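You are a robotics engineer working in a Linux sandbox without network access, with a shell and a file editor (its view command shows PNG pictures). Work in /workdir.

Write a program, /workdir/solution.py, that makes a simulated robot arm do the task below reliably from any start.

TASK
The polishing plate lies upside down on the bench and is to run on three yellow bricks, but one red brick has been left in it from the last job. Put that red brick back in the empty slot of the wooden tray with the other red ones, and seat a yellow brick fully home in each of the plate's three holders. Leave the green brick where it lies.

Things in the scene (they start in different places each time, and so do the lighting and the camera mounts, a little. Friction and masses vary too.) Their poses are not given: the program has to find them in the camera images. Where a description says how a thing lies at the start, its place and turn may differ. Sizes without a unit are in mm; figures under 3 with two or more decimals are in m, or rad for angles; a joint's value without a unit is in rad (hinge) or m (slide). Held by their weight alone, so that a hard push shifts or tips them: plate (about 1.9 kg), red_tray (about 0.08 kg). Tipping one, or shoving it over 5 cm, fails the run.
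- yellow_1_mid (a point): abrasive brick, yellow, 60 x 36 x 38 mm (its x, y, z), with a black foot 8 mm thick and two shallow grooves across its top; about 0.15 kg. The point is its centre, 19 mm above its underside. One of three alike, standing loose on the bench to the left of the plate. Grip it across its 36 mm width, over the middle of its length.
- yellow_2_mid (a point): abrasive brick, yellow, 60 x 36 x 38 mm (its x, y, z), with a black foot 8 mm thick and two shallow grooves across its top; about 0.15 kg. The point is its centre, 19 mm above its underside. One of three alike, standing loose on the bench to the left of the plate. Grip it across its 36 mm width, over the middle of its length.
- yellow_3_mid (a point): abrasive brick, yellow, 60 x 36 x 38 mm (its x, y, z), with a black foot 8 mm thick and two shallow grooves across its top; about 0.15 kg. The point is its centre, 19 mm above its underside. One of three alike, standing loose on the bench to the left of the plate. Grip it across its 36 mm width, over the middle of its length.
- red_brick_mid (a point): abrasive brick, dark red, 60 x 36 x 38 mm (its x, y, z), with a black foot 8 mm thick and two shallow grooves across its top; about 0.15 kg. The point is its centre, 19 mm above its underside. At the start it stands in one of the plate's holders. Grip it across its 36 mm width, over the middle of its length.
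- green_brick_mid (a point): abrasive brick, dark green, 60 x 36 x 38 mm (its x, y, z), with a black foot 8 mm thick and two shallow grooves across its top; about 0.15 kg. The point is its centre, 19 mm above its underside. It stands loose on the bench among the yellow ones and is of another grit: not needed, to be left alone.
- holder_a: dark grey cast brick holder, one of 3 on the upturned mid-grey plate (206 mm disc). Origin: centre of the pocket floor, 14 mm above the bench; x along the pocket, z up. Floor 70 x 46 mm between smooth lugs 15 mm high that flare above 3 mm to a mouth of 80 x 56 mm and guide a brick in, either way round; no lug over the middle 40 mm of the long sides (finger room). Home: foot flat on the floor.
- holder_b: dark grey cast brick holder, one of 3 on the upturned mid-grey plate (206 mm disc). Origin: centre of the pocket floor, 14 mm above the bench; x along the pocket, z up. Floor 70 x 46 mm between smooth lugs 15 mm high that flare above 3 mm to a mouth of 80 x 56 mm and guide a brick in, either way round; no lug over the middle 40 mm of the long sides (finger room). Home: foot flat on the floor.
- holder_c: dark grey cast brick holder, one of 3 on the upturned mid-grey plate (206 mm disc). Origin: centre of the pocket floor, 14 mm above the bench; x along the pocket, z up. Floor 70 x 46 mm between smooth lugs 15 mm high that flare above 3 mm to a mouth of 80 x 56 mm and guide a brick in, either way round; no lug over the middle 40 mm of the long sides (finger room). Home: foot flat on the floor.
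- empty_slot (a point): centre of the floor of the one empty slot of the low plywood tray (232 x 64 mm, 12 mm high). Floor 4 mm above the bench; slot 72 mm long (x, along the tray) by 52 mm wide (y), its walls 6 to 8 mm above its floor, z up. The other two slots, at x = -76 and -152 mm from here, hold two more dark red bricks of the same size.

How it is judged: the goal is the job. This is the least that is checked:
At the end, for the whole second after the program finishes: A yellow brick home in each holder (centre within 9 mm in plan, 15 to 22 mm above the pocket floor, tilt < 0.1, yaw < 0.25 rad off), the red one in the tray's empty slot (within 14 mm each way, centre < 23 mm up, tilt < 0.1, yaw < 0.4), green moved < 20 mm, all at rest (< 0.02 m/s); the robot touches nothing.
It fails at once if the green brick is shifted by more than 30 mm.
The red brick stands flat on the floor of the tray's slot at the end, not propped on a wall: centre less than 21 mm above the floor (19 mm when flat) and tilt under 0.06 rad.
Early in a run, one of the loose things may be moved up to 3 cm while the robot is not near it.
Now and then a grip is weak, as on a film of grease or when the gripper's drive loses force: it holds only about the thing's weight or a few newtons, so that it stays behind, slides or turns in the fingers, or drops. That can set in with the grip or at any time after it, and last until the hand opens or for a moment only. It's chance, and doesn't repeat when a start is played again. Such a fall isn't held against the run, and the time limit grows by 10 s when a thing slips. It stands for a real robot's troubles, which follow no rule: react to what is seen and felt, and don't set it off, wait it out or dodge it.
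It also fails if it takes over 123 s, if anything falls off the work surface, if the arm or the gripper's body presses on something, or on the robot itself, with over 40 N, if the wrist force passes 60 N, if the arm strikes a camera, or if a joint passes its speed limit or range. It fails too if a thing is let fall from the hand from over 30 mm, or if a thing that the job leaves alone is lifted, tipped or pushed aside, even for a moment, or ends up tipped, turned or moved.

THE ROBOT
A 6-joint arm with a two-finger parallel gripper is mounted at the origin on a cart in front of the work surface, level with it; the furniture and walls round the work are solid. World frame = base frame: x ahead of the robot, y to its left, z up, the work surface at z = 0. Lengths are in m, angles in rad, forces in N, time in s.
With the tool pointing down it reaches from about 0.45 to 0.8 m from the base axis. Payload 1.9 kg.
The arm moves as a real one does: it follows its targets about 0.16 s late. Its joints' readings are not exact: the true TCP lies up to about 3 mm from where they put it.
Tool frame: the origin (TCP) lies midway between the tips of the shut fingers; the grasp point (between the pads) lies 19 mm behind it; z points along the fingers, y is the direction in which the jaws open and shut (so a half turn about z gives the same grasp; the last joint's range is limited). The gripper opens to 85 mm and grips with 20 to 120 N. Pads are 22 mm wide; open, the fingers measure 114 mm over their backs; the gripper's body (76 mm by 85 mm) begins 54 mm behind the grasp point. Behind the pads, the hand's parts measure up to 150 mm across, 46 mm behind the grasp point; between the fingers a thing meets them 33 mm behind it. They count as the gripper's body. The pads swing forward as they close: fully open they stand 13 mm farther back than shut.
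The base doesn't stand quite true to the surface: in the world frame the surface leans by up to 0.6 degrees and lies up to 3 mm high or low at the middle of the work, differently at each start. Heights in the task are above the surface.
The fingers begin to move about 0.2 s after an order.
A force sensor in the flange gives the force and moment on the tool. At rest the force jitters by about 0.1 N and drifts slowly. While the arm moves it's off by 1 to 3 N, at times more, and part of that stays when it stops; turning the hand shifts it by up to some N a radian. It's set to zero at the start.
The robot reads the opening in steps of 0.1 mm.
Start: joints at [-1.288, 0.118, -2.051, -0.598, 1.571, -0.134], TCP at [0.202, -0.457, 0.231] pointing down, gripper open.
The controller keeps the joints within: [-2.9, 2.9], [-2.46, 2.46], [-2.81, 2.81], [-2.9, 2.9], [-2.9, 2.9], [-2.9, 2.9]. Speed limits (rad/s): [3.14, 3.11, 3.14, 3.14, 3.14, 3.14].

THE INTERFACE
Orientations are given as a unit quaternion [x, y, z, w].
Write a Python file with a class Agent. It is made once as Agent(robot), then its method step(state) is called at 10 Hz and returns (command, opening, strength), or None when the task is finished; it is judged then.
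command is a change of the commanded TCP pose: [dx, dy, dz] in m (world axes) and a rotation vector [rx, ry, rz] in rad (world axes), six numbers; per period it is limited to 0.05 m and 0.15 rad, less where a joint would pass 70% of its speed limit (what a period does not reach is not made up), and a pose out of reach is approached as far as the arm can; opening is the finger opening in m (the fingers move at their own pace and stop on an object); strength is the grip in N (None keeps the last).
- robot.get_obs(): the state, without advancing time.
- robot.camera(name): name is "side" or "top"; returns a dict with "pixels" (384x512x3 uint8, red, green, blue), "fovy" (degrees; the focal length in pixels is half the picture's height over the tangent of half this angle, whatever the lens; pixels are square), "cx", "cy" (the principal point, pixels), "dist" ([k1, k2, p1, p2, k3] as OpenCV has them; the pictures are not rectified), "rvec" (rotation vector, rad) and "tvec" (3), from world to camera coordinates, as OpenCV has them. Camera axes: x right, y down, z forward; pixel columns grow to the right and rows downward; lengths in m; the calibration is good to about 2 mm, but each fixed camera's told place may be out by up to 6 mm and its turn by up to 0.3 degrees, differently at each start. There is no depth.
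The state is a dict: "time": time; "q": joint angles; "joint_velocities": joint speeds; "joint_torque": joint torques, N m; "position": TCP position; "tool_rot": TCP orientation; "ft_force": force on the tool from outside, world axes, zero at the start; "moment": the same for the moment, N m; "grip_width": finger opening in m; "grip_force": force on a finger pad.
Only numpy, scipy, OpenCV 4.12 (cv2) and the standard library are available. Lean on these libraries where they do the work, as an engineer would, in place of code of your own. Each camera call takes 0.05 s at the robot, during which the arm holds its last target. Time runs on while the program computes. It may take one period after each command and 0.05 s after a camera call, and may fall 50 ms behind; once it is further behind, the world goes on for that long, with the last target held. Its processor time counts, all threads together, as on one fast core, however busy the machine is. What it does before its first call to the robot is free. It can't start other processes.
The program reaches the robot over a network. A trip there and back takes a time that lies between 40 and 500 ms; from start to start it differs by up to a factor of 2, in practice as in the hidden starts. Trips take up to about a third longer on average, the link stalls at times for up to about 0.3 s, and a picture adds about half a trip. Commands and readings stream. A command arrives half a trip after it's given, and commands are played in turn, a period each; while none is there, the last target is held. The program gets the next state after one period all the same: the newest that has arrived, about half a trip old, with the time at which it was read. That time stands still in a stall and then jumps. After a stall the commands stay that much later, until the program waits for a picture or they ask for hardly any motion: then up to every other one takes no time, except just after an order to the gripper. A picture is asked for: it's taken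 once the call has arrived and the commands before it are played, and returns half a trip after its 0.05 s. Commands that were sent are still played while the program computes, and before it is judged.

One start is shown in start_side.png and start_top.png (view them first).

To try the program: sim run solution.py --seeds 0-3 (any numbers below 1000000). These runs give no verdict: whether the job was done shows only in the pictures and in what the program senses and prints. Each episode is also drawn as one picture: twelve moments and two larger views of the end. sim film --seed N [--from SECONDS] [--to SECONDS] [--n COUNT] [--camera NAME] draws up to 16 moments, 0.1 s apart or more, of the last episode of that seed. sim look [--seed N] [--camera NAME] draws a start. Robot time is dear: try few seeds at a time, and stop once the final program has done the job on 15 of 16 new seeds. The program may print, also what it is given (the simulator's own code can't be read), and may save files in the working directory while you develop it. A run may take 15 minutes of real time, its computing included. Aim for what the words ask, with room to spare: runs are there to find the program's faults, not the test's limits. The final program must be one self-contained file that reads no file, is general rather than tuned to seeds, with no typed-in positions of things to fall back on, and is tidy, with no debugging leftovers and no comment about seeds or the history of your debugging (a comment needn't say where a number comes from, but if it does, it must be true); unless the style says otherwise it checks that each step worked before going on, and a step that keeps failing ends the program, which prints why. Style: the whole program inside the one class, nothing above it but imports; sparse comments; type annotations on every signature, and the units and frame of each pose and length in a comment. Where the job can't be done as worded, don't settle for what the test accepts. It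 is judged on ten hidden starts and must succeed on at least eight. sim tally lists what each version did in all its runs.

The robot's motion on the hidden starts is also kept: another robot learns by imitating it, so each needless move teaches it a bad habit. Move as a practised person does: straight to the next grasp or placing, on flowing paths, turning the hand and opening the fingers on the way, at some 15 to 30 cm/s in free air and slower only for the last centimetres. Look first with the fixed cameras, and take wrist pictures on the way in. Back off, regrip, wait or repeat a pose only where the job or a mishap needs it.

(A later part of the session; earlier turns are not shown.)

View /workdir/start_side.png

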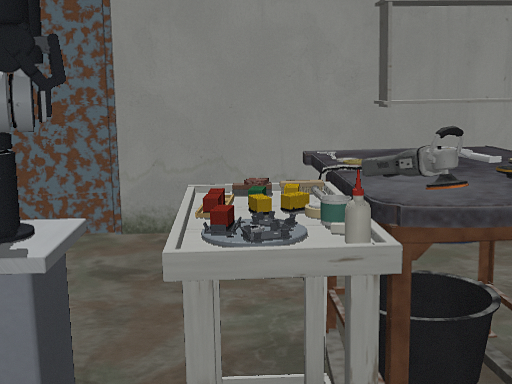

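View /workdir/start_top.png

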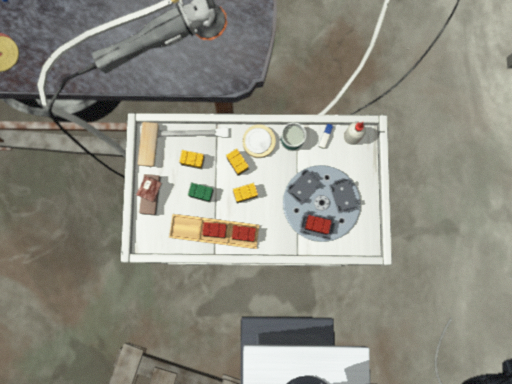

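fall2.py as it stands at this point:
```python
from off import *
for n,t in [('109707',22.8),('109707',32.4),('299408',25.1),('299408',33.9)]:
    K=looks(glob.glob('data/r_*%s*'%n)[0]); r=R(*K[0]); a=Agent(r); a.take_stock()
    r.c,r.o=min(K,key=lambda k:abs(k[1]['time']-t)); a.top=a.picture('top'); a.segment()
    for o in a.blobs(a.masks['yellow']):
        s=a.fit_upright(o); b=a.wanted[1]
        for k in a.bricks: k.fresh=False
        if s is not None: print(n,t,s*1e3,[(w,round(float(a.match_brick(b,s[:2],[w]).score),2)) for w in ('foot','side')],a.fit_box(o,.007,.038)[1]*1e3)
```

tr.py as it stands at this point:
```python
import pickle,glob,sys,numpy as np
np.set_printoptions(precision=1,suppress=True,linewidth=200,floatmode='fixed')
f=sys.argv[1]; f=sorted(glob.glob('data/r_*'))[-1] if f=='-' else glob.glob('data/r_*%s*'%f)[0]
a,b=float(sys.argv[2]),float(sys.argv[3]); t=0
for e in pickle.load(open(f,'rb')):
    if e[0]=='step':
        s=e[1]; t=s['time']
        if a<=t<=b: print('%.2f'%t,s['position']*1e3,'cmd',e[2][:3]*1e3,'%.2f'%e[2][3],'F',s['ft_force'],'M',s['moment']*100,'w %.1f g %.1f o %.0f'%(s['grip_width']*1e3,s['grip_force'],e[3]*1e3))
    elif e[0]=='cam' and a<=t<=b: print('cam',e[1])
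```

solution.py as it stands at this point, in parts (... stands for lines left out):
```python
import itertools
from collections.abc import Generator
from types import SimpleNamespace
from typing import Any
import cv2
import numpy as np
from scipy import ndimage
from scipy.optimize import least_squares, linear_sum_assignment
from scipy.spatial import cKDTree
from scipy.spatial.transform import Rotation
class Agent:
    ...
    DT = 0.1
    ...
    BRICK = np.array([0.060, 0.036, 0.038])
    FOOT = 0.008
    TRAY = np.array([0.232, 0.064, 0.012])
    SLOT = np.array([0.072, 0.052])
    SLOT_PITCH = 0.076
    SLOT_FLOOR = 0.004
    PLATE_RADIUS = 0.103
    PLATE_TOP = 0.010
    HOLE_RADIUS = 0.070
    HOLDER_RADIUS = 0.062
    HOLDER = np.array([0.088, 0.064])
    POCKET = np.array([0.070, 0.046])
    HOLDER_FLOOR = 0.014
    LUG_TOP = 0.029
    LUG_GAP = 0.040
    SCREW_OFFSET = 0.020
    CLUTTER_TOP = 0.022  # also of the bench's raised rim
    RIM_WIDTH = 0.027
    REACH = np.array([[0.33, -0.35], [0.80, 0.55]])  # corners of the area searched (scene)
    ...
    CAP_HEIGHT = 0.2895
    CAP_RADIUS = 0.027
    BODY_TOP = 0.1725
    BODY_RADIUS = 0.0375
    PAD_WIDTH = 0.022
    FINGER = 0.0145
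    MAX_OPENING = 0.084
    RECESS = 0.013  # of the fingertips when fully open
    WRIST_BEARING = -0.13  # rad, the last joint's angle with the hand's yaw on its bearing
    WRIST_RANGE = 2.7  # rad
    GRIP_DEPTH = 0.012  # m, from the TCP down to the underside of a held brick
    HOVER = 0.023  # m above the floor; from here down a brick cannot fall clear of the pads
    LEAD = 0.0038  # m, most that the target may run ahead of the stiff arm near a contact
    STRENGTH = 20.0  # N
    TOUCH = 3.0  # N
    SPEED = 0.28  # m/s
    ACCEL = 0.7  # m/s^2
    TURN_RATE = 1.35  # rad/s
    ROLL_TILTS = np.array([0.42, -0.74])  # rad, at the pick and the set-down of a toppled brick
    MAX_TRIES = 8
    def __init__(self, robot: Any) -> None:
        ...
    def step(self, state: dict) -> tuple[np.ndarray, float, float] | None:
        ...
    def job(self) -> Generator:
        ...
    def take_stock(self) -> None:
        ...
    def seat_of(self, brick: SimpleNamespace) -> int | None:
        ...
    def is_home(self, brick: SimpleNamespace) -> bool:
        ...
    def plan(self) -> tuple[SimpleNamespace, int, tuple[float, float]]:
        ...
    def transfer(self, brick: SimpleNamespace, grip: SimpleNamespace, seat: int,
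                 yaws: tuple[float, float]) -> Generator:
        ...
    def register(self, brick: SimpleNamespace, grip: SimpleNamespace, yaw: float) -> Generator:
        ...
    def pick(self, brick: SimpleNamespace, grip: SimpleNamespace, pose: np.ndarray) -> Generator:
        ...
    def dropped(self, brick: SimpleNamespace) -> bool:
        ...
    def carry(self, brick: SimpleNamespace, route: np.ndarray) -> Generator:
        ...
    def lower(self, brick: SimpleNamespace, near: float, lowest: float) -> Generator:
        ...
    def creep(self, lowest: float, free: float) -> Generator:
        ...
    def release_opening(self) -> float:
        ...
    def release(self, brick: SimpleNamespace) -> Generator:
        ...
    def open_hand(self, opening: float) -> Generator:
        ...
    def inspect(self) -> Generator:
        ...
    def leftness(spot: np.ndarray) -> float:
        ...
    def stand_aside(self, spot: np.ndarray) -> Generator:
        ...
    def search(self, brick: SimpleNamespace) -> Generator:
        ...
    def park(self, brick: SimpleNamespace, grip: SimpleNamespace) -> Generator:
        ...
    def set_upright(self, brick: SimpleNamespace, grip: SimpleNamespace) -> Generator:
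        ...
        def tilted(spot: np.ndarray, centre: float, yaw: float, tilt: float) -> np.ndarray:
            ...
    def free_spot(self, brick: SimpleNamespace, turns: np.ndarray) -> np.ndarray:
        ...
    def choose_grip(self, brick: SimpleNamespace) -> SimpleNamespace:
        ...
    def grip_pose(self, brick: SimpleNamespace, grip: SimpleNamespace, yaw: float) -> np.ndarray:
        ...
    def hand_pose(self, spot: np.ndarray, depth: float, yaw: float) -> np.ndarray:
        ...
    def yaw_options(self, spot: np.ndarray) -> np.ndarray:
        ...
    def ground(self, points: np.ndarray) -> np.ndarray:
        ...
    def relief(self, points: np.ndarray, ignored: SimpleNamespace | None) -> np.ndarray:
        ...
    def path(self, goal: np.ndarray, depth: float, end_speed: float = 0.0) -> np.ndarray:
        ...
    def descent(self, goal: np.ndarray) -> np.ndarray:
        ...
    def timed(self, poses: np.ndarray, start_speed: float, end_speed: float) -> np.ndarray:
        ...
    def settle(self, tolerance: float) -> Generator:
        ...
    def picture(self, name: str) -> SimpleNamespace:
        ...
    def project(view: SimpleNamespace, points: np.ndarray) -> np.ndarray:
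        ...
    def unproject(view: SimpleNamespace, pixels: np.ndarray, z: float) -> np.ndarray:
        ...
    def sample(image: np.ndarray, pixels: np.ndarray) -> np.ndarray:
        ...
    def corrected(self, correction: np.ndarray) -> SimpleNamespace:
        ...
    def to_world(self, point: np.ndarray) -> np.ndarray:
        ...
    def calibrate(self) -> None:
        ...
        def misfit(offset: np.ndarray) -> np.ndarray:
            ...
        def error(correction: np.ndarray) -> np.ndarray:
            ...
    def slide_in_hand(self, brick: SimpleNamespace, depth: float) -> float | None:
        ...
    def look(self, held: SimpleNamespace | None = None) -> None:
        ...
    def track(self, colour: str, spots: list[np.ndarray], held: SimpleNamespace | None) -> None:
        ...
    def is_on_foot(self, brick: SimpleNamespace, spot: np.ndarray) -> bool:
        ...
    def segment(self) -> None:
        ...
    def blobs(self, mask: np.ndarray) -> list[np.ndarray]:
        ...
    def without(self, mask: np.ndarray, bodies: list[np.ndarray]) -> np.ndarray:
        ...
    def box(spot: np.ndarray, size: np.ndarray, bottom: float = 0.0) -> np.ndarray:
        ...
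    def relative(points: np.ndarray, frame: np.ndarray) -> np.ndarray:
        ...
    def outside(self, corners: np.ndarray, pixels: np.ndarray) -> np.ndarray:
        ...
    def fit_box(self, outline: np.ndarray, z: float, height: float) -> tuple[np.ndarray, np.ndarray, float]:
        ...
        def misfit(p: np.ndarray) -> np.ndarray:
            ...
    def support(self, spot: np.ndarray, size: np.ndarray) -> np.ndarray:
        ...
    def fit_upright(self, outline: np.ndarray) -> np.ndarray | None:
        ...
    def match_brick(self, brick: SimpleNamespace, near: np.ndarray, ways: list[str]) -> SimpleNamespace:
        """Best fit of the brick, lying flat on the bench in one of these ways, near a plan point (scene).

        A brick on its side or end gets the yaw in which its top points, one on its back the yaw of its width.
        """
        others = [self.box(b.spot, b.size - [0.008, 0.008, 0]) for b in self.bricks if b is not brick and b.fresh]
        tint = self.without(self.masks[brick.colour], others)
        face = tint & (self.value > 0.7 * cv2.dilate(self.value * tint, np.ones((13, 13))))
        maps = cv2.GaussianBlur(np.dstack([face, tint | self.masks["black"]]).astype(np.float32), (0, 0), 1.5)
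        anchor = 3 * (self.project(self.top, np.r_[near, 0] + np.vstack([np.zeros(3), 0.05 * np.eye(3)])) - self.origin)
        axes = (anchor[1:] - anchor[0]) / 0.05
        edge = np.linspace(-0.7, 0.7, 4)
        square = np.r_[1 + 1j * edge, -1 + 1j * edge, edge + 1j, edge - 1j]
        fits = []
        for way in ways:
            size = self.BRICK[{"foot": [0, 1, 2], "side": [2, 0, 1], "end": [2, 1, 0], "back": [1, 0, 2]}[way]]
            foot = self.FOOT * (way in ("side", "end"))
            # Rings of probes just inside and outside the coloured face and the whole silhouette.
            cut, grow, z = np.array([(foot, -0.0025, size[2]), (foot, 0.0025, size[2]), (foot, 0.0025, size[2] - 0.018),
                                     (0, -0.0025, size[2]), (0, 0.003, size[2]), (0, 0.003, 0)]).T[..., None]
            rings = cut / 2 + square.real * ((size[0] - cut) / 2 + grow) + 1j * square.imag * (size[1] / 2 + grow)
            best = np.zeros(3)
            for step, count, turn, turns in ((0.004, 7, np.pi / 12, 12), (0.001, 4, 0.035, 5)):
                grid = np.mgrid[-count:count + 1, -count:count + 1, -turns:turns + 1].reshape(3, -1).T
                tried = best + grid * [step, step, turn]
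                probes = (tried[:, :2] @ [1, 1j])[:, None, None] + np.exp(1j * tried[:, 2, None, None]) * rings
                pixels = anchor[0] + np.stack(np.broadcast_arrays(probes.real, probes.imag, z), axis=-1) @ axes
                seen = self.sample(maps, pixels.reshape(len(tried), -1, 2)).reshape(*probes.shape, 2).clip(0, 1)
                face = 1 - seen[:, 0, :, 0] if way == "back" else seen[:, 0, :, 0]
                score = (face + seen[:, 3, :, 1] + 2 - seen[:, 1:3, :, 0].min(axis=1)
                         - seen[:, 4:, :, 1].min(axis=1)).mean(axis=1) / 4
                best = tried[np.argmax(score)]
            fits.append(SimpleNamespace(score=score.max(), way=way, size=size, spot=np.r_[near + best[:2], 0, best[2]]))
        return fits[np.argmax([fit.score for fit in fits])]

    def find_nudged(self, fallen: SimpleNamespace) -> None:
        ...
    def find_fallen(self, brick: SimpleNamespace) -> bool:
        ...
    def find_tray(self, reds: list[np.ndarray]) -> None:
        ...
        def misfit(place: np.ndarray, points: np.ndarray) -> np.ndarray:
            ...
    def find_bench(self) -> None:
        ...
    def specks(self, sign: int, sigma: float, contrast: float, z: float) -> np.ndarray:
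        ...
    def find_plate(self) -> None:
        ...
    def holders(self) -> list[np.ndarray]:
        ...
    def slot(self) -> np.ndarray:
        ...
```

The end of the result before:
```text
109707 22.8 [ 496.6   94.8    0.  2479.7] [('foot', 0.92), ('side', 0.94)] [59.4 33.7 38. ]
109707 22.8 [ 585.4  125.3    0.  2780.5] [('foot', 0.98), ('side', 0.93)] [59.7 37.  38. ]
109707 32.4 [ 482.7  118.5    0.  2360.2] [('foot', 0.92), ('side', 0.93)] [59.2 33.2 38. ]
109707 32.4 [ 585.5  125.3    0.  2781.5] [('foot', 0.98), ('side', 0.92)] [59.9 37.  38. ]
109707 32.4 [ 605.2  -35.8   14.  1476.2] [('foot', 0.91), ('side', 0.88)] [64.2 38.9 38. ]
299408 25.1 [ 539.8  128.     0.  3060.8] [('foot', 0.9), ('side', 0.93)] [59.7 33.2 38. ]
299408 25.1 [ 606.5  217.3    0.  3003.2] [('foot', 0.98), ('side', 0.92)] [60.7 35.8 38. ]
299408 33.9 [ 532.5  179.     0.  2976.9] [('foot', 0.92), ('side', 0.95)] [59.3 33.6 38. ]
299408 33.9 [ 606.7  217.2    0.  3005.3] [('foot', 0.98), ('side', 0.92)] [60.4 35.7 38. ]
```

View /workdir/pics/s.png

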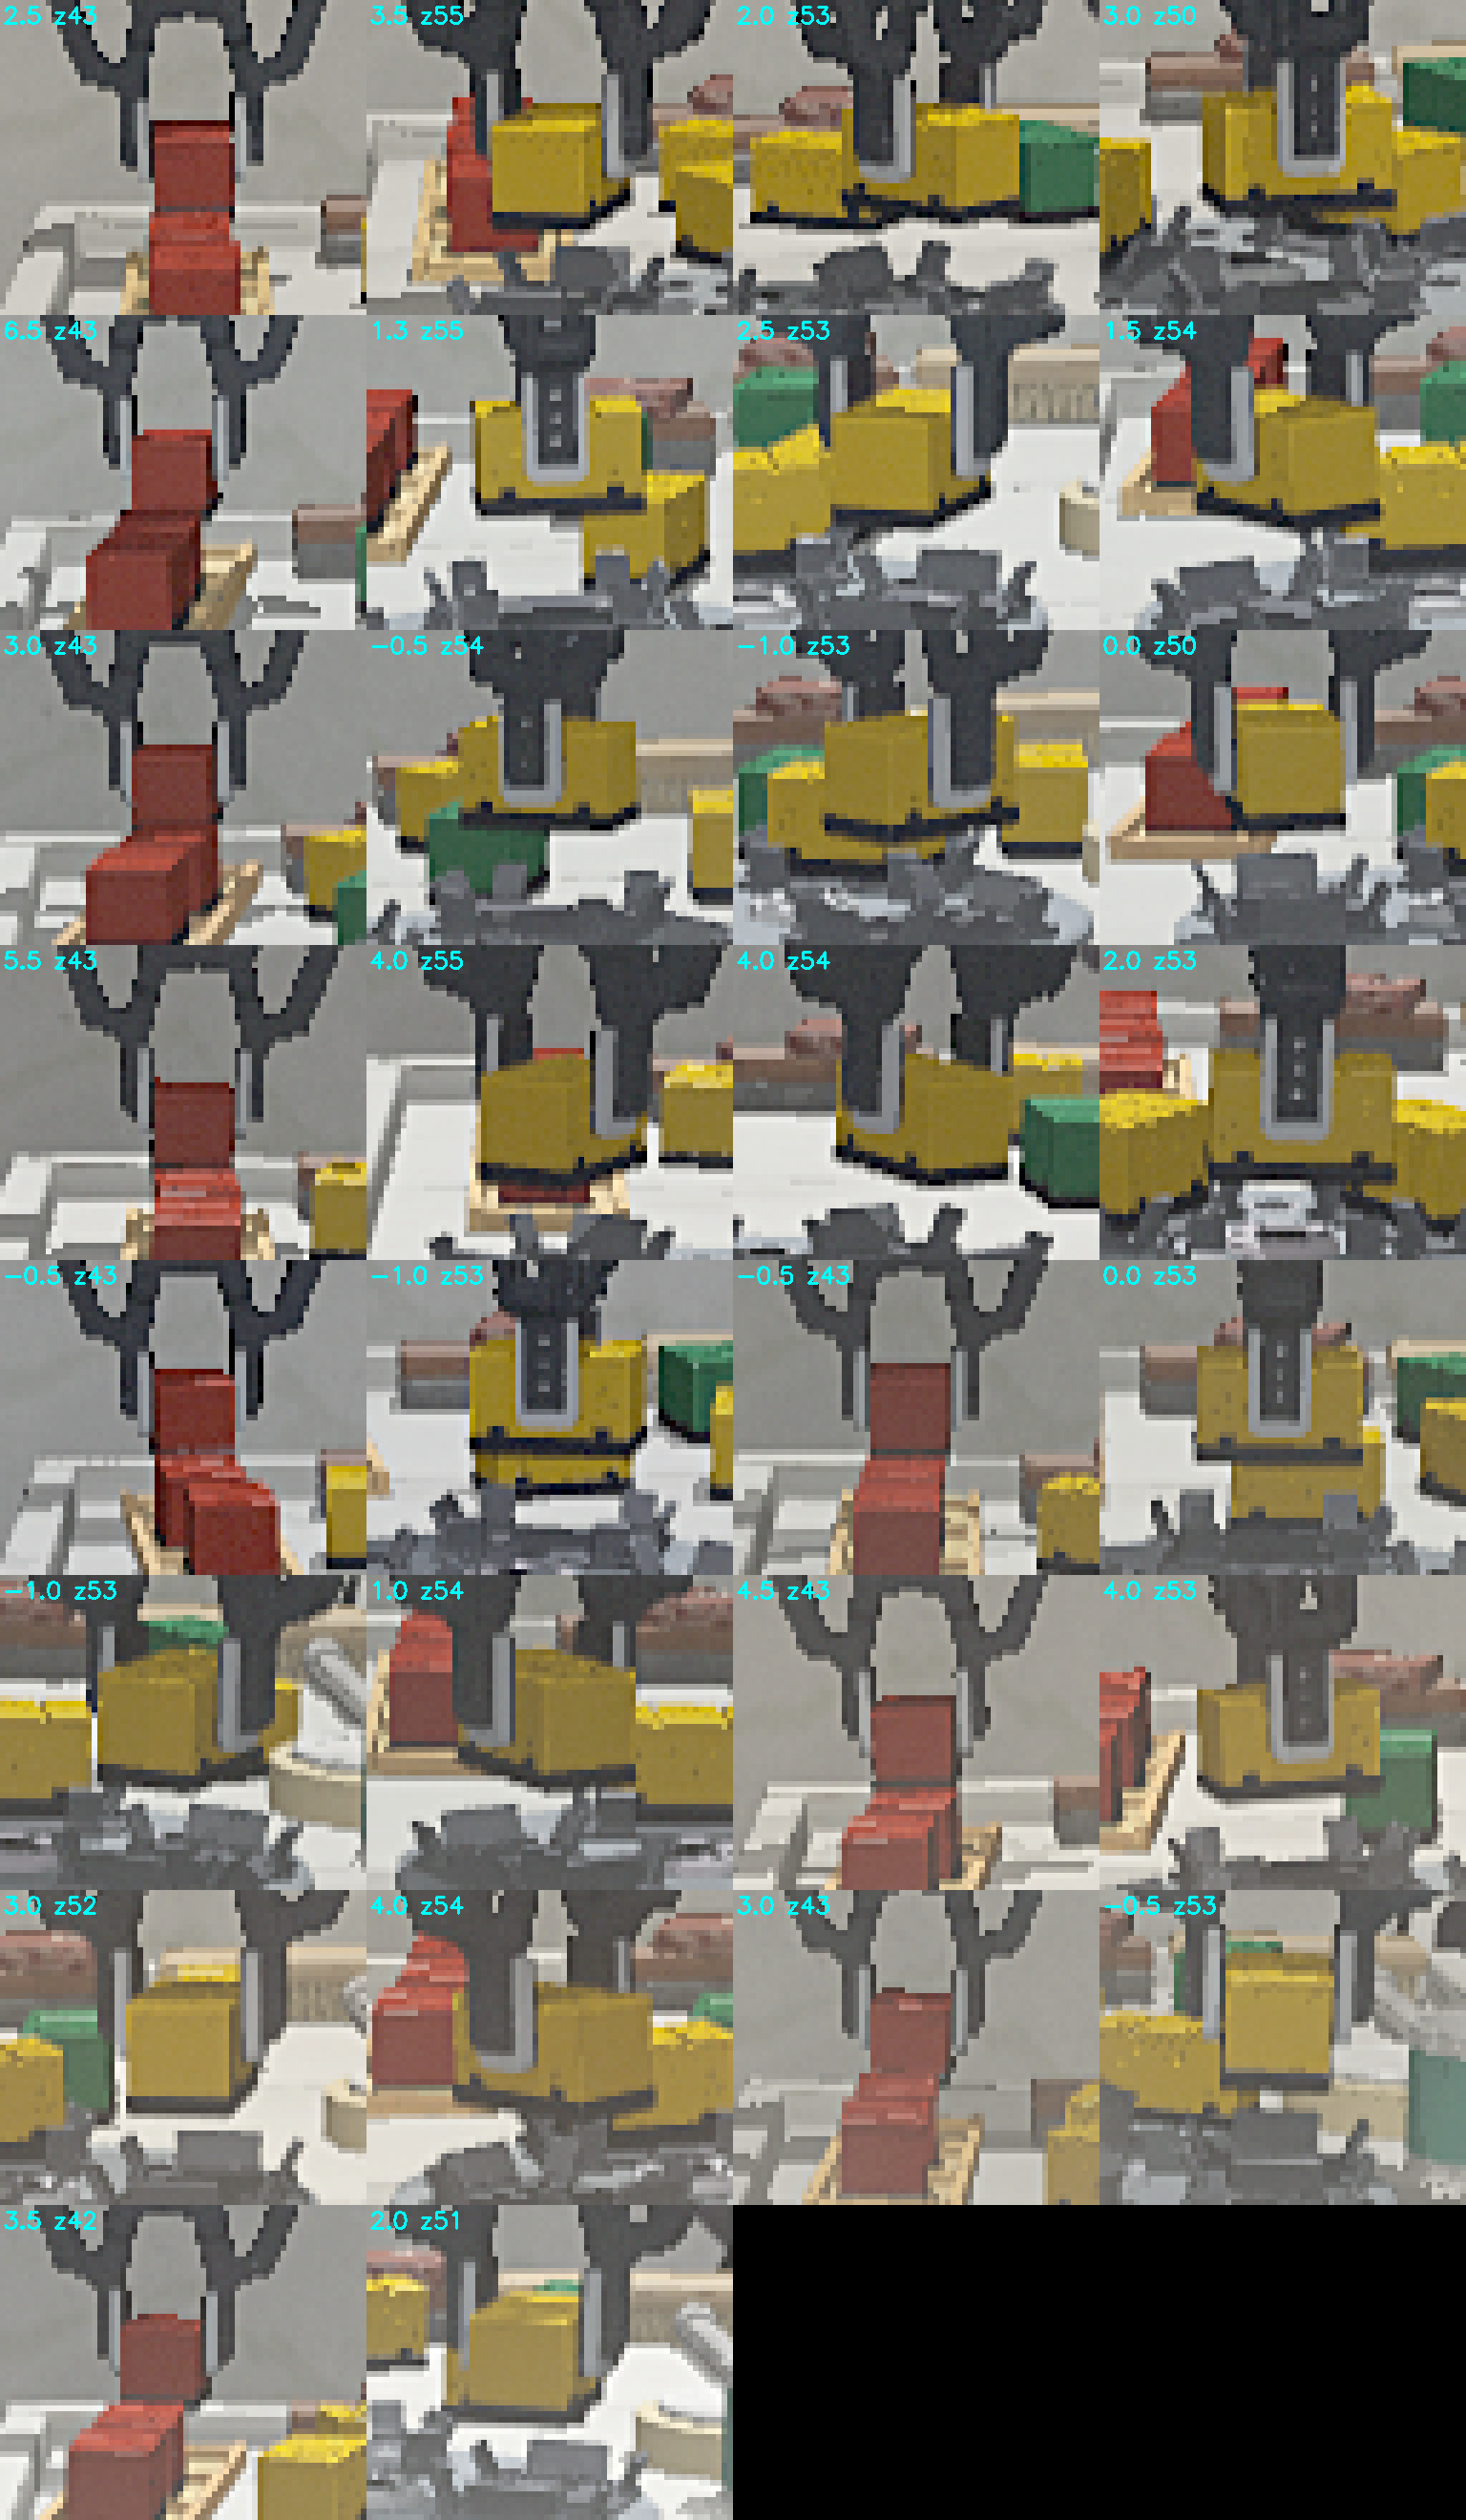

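```bash
cd /workdir; python3 - <<'E'
s=open('solution.py').read()
a='''foot = self.FOOT * (way in ("side", "end"))'''
assert a in s
s=s.replace(a,'''foot = 0.8 * self.FOOT * (way in ("side", "end"))  # colour bleeds into the black''')
open('solution.py','w').write(s)
E
python3 fall2.py; python3 fall.py | sed 's/np.float[0-9]*//g' | grep -v namesp | cut -c1-125 | head -9
cat > inj2.py <<'E'

Dev=Agent
class Agent(Dev):
    n=0;k=99
    def pick(s,b,g,pose):
        s.n+=1
        r=yield from super().pick(b,g,pose+[0,0,{1:.011,2:.014}.get(s.n,0),0,0])
        if s.n==3: s.k=0
        return r
    def step(s,st):
        r=super().step(st); s.k+=1
        return (r[0],.039,r[2]) if r and 1<=s.k<=4 else r
E
(cat solution.py devtail.py inj.py; echo "WHICH=(1,)") > dinj.py; sim run dinj.py --seeds 7 | grep -v "  look"; (cat solution.py devtail.py inj.py; echo "WHICH=(3,)") > dinj.py; sim run dinj.py --seeds 9,10 | grep -v "  look"; cat solution.py devtail.py inj2.py > dinj2.py;  sim run dinj2.py --seeds 11
```

```text
109707 22.8 [ 496.6   94.8    0.  2479.7] [('foot', 0.92), ('side', 0.94)] [59.4 33.7 38. ]
109707 22.8 [ 585.4  125.3    0.  2780.5] [('foot', 0.98), ('side', 0.93)] [59.7 37.  38. ]
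109707 32.4 [ 482.7  118.5    0.  2360.2] [('foot', 0.92), ('side', 0.94)] [59.2 33.2 38. ]
109707 32.4 [ 585.5  125.3    0.  2781.5] [('foot', 0.98), ('side', 0.92)] [59.9 37.  38. ]
109707 32.4 [ 605.2  -35.8   14.  1476.2] [('foot', 0.91), ('side', 0.9)] [64.2 38.9 38. ]
299408 25.1 [ 539.8  128.     0.  3060.8] [('foot', 0.9), ('side', 0.92)] [59.7 33.2 38. ]
299408 25.1 [ 606.5  217.3    0.  3003.2] [('foot', 0.98), ('side', 0.94)] [60.7 35.8 38. ]
299408 33.9 [ 532.5  179.     0.  2976.9] [('foot', 0.92), ('side', 0.96)] [59.3 33.6 38. ]
299408 33.9 [ 606.7  217.2    0.  3005.3] [('foot', 0.98), ('side', 0.94)] [60.4 35.7 38. ]
512493 9.6 False True toppled [38. 60. 36.] 0.29 [('foot', (0.92)), ('side', (0.94)), ('end', (0.85)), ('back', (0.81))] [ 54
703000 10.4 False True toppled [36. 60. 38.] 0.37 [('foot', (0.73)), ('side', (0.73)), ('end', (0.7)), ('back', (0.98))] [555
205281 8.8 False True askew [60. 38. 38.] 0.28 [('foot', (0.77)), ('side', (0.79)), ('end', (0.79)), ('back', (0.8))] [ 546.9
205281 22.4 False True toppled [38. 60. 36.] 0.36 [('foot', (0.9)), ('side', (0.95)), ('end', (0.86)), ('back', (0.82))] [ 54
205281 31.9 True True upright [60. 36. 38.] 0.28 [('foot', (0.97)), ('side', (0.94)), ('end', (0.88)), ('back', (0.77))] [ 54
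205281 36.6 False True toppled [38. 36. 60.] 0.42 [('foot', (0.75)), ('side', (0.76)), ('end', (0.96)), ('back', (0.85))] [ 5
205281 40.7 False True toppled [38. 36. 60.] 0.33 [('foot', (0.75)), ('side', (0.76)), ('end', (0.97)), ('back', (0.85))] [ 5
205281 46.4 False True toppled [38. 36. 60.] 0.32 [('foot', (0.76)), ('side', (0.76)), ('end', (0.97)), ('back', (0.85))] [ 5
205281 59.8 False True toppled [38. 36. 60.] 0.27 [('foot', (0.74)), ('side', (0.77)), ('end', (0.96)), ('back', (0.85))] [ 5
seed 7: ran (72.72 s, 1.35 s of it while the program computed)
  peaks (forces smoothed over 0.04 s; joint_speed as a share of its limit): {'wrist_N': 23.68, 'joint_speed': 0.54}
  printed:
    data/r_1799224989784181839.pkl
    INJECT 5.8
    A red brick slipped out at 6.4 s.
    The red brick lies toppled.
      release z 5.4 F 8.3
    The red brick lies toppled.
      release z 6.4 F 9.9
      slide 1.5
      release z 2.4 F 13.2
      slide -1.0
      release z -1.9 F 18.1
      release z 1.0 F 7.8
      slide 0.0
      release z -0.1 F 11.8
      slide 0.5
      release z -1.7 F 16.4
    Done: the red brick is in the tray and the three yellow ones are home.
      end red [-2.1  1.1] 0.013 True
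      end yellow [-1.3 -2.6] 0.021 True
      end yellow [2.4 1.8] -0.02 True
      end yellow [-1.2  0.8] 0.001 True
seed 7 drawn, picture: /workdir/pics/film_32_7.png
1 run
seed 9: ran (39.36 s, 0.86 s of it while the program computed)
  peaks (forces smoothed over 0.04 s; joint_speed as a share of its limit): {'wrist_N': 23.02, 'joint_speed': 0.34}
  printed:
    data/r_1799225089742458628.pkl
      slide 3.0
      release z 0.6 F 11.1
      slide 2.0
      release z 1.1 F 13.4
    INJECT 20.7
    A yellow brick slipped out at 21.5 s.
      slide 3.0
      release z 1.3 F 7.4
      slide 4.0
      release z 3.1 F 17.3
    Done: the red brick is in the tray and the three yellow ones are home.
      end red [-0.4  0.1] 0.001 True
      end yellow [2.1 0.7] 0.007 True
      end yellow [-1.7  0.3] -0.01 True
      end yellow [ 2.4 -1.1] 0.011 True
seed 10: ran (54.59 s, 1.37 s of it while the program computed)
  peaks (forces smoothed over 0.04 s; joint_speed as a share of its limit): {'wrist_N': 20.73, 'joint_speed': 0.4}
  printed:
    data/r_1799225089758970293.pkl
      slide 6.5
      release z 8.2 F 7.8
    A yellow brick slipped out at 11.5 s.
    INJECT 15.7
    A yellow brick slipped out at 16.4 s.
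    The yellow brick lies toppled.
      release z 7.4 F 8.3
      slide 0.0
      release z -0.5 F 7.2
      slide -0.5
      release z -0.3 F 17.2
      slide 0.5
      release z 1.4 F 14.3
    Done: the red brick is in the tray and the three yellow ones are home.
      end red [-0.2 -0.5] -0.005 True
      end yellow [1.5 1.8] 0.004 True
      end yellow [0.7 0.3] 0.017 True
      end yellow [-1.9 -0.6] -0.001 True
seed 9 drawn, picture: /workdir/pics/film_34_9.png
seed 10 drawn, picture: /workdir/pics/film_34_10.png
2 run
seed 11: ran (37.71 s, 0.87 s of it while the program computed)
  peaks (forces smoothed over 0.04 s; joint_speed as a share of its limit): {'wrist_N': 21.61, 'joint_speed': 0.36}
  printed:
    data/r_1799225170758087931.pkl
      look 0.2 --- [0. 0.] rrryyyg
      look 3.2 cap [7.2 3.2] rryyyg y[  5.5 -20.6]
      look 4.3 cap [7.4 1.8] rryyyg
      slide 16.5
      release z 10.7 F 9.9
      look 9.1 cap [7.9 1. ] rryyyg
      look 11.3 cap [8.3 0.8] yyg
      slide 19.5
      release z 16.1 F 11.4
      look 15.3 cap [8.5 0.5] rrryyg r[-1.7 -3.5]
      look 17.4 cap [8.6 0.6] rryy
    A yellow brick slipped out at 18.4 s.
      look 20.0 cap [8.6 0.4] rrryyyg y[-2.4 15.3]
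      look 22.2 cap [8.6 0.4] rryy
      slide 6.0
      release z 1.5 F 16.2
      look 26.7 cap [8.6 0.3] rrryyg
      look 29.7 cap [8.7 0.3] ryyg y[-0.1 -1.7]
      slide 5.0
      release z 2.4 F 4.1
      look 34.2 cap [8.7 0.1] rrryg
      look 36.3 cap [ 8.7 -0.2] rrryyyg y[-0.5  2. ]
    Done: the red brick is in the tray and the three yellow ones are home.
      end red [-2.8  1.9] 0.011 True
      end yellow [ 1.1 -1.1] 0.049 True
      end yellow [ 1.4 -0.6] 0.024 True
      end yellow [0.8 2.1] -0.005 True
seed 11 drawn, picture: /workdir/pics/film_35_11.png
1 run
```

```bash
cd /workdir; python3 tr.py 970293 4.2 12.5 | sed 's/M \[[^]]*\]//'
```

View /workdir/pics/film_34_10.png

```text
4.32 [508.4 -82.1  27.0] cmd [508.2 -81.8  26.0] -0.62 F [ 0.1 -1.0  0.2]  w 37.8 g 0.0 o 0
4.42 [508.6 -82.2  27.1] cmd [508.2 -81.8  29.5] -0.62 F [-0.7 -0.4  3.9]  w 35.6 g 21.3 o 0
4.53 [508.6 -82.2  27.1] cmd [508.2 -81.8  39.6] -0.62 F [-0.7 -0.8  3.7]  w 35.6 g 21.3 o 0
4.62 [508.6 -82.2  27.1] cmd [508.2 -81.8  56.5] -0.62 F [-0.5 -0.6  3.8]  w 35.6 g 21.3 o 0
4.73 [508.0 -82.0  28.0] cmd [507.5 -76.7  71.2] -0.63 F [-0.1 -1.3 -2.5]  w 35.6 g 20.7 o 0
4.80 [507.5 -81.9  31.9] cmd [505.3 -61.0  81.4] -0.66 F [-0.2 -1.2 -2.4]  w 35.6 g 20.7 o 0
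4.80 [507.5 -81.9  31.9] cmd [502.0 -37.8  87.9] -0.71 F [-0.2 -1.2 -2.4]  w 35.6 g 20.7 o 0
4.80 [507.5 -81.9  31.9] cmd [498.5 -12.8  90.0] -0.77 F [-0.2 -1.2 -2.4]  w 35.6 g 20.7 o 0
5.13 [508.3 -81.0  69.4] cmd [495.0  12.2  90.0] -0.82 F [-0.7 -1.6 -1.6]  w 35.4 g 28.0 o 0
5.22 [507.9 -77.4  72.2] cmd [491.5  37.3  90.0] -0.87 F [ 0.0 -2.4 -2.3]  w 35.4 g 28.0 o 0
5.32 [507.3 -65.8  78.8] cmd [488.0  62.3  90.0] -0.93 F [ 1.0 -3.1 -1.5]  w 35.4 g 28.0 o 0
5.42 [505.1 -45.0  86.2] cmd [484.4  87.4  90.0] -0.98 F [ 0.0 -2.3 -3.0]  w 35.4 g 28.0 o 0
5.53 [502.2 -21.7  89.8] cmd [480.9 112.5  90.0] -1.03 F [ 0.1 -0.9 -1.3]  w 35.4 g 28.0 o 0
5.54 [501.7 -17.7  90.1] cmd [477.4 137.5  90.0] -1.08 F [ 0.0 -1.3 -1.8]  w 35.4 g 28.0 o 0
5.72 [494.1  28.0  89.9] cmd [473.9 162.6  90.0] -1.14 F [ 0.6 -1.1 -1.5]  w 35.4 g 28.0 o 0
5.81 [490.8  48.8  89.6] cmd [470.4 187.6  90.0] -1.19 F [-0.0 -1.1 -2.4]  w 35.4 g 28.0 o 0
5.92 [486.8  78.1  89.7] cmd [466.9 212.7  90.0] -1.24 F [-0.1 -0.6 -0.6]  w 35.4 g 28.0 o 0
6.03 [482.0 105.1  89.9] cmd [463.4 237.8  90.0] -1.30 F [-0.0  0.7 -0.8]  w 35.4 g 28.0 o 0
6.13 [479.2 130.2  91.6] cmd [459.9 262.8  90.0] -1.35 F [-0.7 -1.4 -2.1]  w 35.4 g 28.0 o 0
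6.22 [476.2 153.2  92.1] cmd [456.3 287.9  90.0] -1.40 F [-0.9 -1.3 -1.9]  w 35.4 g 28.0 o 0
6.33 [472.8 178.2  92.1] cmd [452.8 312.9  90.0] -1.45 F [ 0.6 -0.4 -2.7]  w 35.4 g 28.0 o 0
6.42 [469.3 203.2  92.1] cmd [449.3 338.0  89.2] -1.51 F [-0.0 -1.3 -1.8]  w 35.4 g 28.0 o 0
6.53 [465.9 228.2  92.1] cmd [446.0 361.6  85.6] -1.56 F [-0.2  0.1 -1.6]  w 35.4 g 28.0 o 0
6.62 [462.4 253.3  92.1] cmd [443.5 379.2  79.4] -1.59 F [ 0.6  0.6 -1.9]  w 35.4 g 28.0 o 0
6.72 [459.2 276.2  92.1] cmd [442.2 389.0  69.8] -1.62 F [ 0.6 -0.2 -0.5]  w 35.4 g 28.0 o 0
6.82 [455.9 301.3  92.0] cmd [442.1 389.3  58.5] -1.62 F [-0.1 -0.1 -1.0]  w 35.4 g 28.0 o 0
6.92 [452.6 326.2  91.3] cmd [442.1 389.3  50.1] -1.62 F [ 0.7  0.2 -0.9]  w 35.4 g 28.0 o 0
7.03 [449.0 353.2  88.2] cmd [442.1 389.3  43.9] -1.62 F [ 1.0  0.9 -0.8]  w 35.4 g 28.0 o 0
7.12 [446.5 369.9  83.0] cmd [442.1 389.3  39.0] -1.62 F [ 0.7  1.0 -0.5]  w 35.4 g 28.0 o 0
cam side
7.23 [443.3 381.3  72.4] cmd [442.1 389.3  34.2] -1.62 F [ 0.3 -0.0 -1.4]  w 35.4 g 28.0 o 0
7.70 [442.1 388.4  40.4] cmd [442.1 389.3  29.1] -1.62 F [ 0.3  0.3 -1.2]  w 35.4 g 28.0 o 0
7.80 [442.4 388.9  40.0] cmd [442.1 389.3  25.2] -1.62 F [ 0.4  0.7 -0.9]  w 35.4 g 28.0 o 0
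7.90 [442.7 389.3  38.0] cmd [442.1 389.3  22.8] -1.62 F [ 0.0  0.4 -1.1]  w 35.4 g 28.0 o 0
7.99 [442.5 389.2  33.8] cmd [442.1 389.3  22.6] -1.62 F [ 0.4 -0.1 -0.8]  w 35.4 g 28.0 o 0
8.08 [442.1 389.0  29.2] cmd [442.1 389.3  22.6] -1.62 F [ 0.4  0.8 -1.1]  w 35.4 g 28.0 o 0
8.20 [442.0 388.9  25.1] cmd [442.1 389.3  21.3] -1.62 F [-0.0  1.0 -0.9]  w 35.4 g 28.0 o 0
8.30 [442.4 389.3  24.2] cmd [442.1 389.3  24.2] -1.62 F [-0.8 -0.6  5.1]  w 35.4 g 28.7 o 50
cam top
8.41 [442.7 389.5  24.2] cmd [442.1 389.3  24.2] -1.62 F [-2.2 -0.9  7.8]  w 35.4 g 29.1 o 50
8.80 [442.7 389.5  23.7] cmd [442.1 389.3  27.5] -1.62 F [-0.2  0.2 -0.2]  w 49.6 g 0.0 o 56
8.87 [442.4 389.3  23.5] cmd [442.1 389.3  37.2] -1.62 F [-0.1  0.7  0.0]  w 49.6 g 0.0 o 56
8.99 [442.5 389.4  24.3] cmd [442.4 389.2  53.0] -1.62 F [-0.0  0.7  0.1]  w 49.6 g 0.0 o 56
9.08 [442.5 389.4  26.0] cmd [449.3 384.0  66.3] -1.63 F [ 0.3  0.3 -0.2]  w 49.6 g 0.0 o 56
9.20 [442.5 389.4  32.8] cmd [464.2 372.9  75.8] -1.66 F [ 0.2  0.8 -1.6]  w 55.9 g 0.0 o 56
9.28 [442.6 389.4  42.2] cmd [484.2 358.0  79.9] -1.70 F [ 0.2  0.9 -1.3]  w 56.0 g 0.0 o 56
9.40 [443.8 387.7  56.8] cmd [504.4 342.8  78.3] -1.74 F [-1.3  0.8 -0.1]  w 56.0 g 0.0 o 56
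9.48 [450.9 382.8  66.5] cmd [520.8 330.6  72.5] -1.78 F [-1.0 -0.6 -0.9]  w 56.0 g 0.0 o 56
9.57 [464.5 373.6  74.7] cmd [530.5 323.4  63.3] -1.79 F [-0.6  1.2 -0.3]  w 56.0 g 0.0 o 56
9.70 [488.0 357.3  80.6] cmd [531.9 322.4  48.7] -1.80 F [-0.4  0.9  0.5]  w 56.0 g 0.0 o 56
9.78 [503.5 346.5  80.7] cmd [531.9 322.4  36.2] -1.80 F [ 0.2 -0.2  0.7]  w 56.0 g 0.0 o 56
9.89 [518.5 334.1  72.7] cmd [531.9 322.4  26.8] -1.80 F [1.1 0.9 0.4]  w 56.0 g 0.0 o 56
9.99 [526.0 326.9  59.7] cmd [531.9 322.4  19.7] -1.80 F [ 0.1  0.8 -0.4]  w 56.0 g 0.0 o 56
10.08 [528.4 324.1  47.4] cmd [531.9 322.4  14.5] -1.80 F [-0.2 -0.4  0.1]  w 56.0 g 0.0 o 56
10.19 [529.6 323.2  35.1] cmd [531.9 322.4  12.0] -1.80 F [0.4 0.8 0.4]  w 56.0 g 0.0 o 56
10.30 [530.5 322.8  25.7] cmd [531.9 322.4  12.0] -1.80 F [0.3 0.9 0.7]  w 56.0 g 0.0 o 56
10.39 [531.0 322.6  19.7] cmd [531.9 322.4  12.0] -1.80 F [1.2 1.0 0.3]  w 56.0 g 0.0 o 0
cam top
10.50 [531.4 322.3  15.1] cmd [531.9 322.4  12.0] -1.80 F [ 0.6  0.6 -0.3]  w 56.0 g 0.0 o 0
10.88 [532.3 322.3  13.2] cmd [531.9 322.4  15.5] -1.80 F [ 0.7  1.9 -0.2]  w 35.6 g 20.5 o 0
10.98 [532.3 322.3  13.2] cmd [531.9 322.4  25.6] -1.80 F [0.2 0.6 3.2]  w 35.6 g 21.0 o 0
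11.06 [532.3 322.3  13.2] cmd [531.9 322.4  42.5] -1.80 F [0.3 1.0 1.9]  w 35.6 g 20.8 o 0
11.12 [532.3 322.3  13.2] cmd [532.7 318.5  57.9] -1.80 F [0.6 1.0 2.0]  w 35.6 g 20.8 o 0
11.12 [532.3 322.3  13.2] cmd [535.7 303.4  68.7] -1.79 F [0.6 1.0 2.0]  w 35.6 g 20.8 o 0
11.38 [533.0 322.6  32.0] cmd [540.7 279.5  75.8] -1.78 F [ 0.0  0.9 -0.3]  w 35.8 g 6.3 o 0
11.48 [534.2 323.1  43.0] cmd [544.5 260.7  77.3] -1.78 F [ 0.7  1.0 -0.1]  w 26.3 g 0.0 o 56
11.57 [533.1 320.6  49.0] cmd [546.4 251.3  78.1] -1.77 F [ 0.4  1.9 -0.7]  w 11.6 g 0.0 o 56
11.68 [534.4 312.8  59.7] cmd [546.4 251.3  81.6] -1.77 F [-0.4  2.1 -0.5]  w 0.1 g 0.0 o 56
11.77 [537.9 298.8  69.3] cmd [546.0 248.7  91.4] -1.77 F [ 0.5  1.9 -0.0]  w 0.0 g 0.0 o 56
11.88 [542.7 276.8  76.5] cmd [544.0 237.8 103.9] -1.77 F [0.4 0.9 0.1]  w 0.0 g 0.0 o 56
11.97 [544.9 263.8  78.3] cmd [541.1 221.4 109.8] -1.77 F [1.5 0.2 0.1]  w 7.1 g 0.0 o 56
12.07 [546.2 254.7  80.1] cmd [538.7 208.2 110.0] -1.77 F [ 0.8  1.6 -0.7]  w 23.3 g 0.0 o 56
12.16 [546.0 251.5  83.8] cmd [537.0 198.4 110.0] -1.77 F [ 1.3  1.0 -0.6]  w 35.8 g 0.0 o 56
12.25 [545.4 247.0  91.9] cmd [535.7 191.1 110.0] -1.77 F [ 0.4  1.2 -0.4]  w 49.5 g 0.0 o 56
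12.35 [544.3 237.2 102.5] cmd [534.7 185.7 110.0] -1.77 F [1.6 1.5 0.1]  w 56.0 g 0.0 o 56
12.48 [540.9 219.1 109.3] cmd [534.2 183.1 110.0] -1.77 F [0.1 1.1 0.1]  w 56.0 g 0.0 o 56
```

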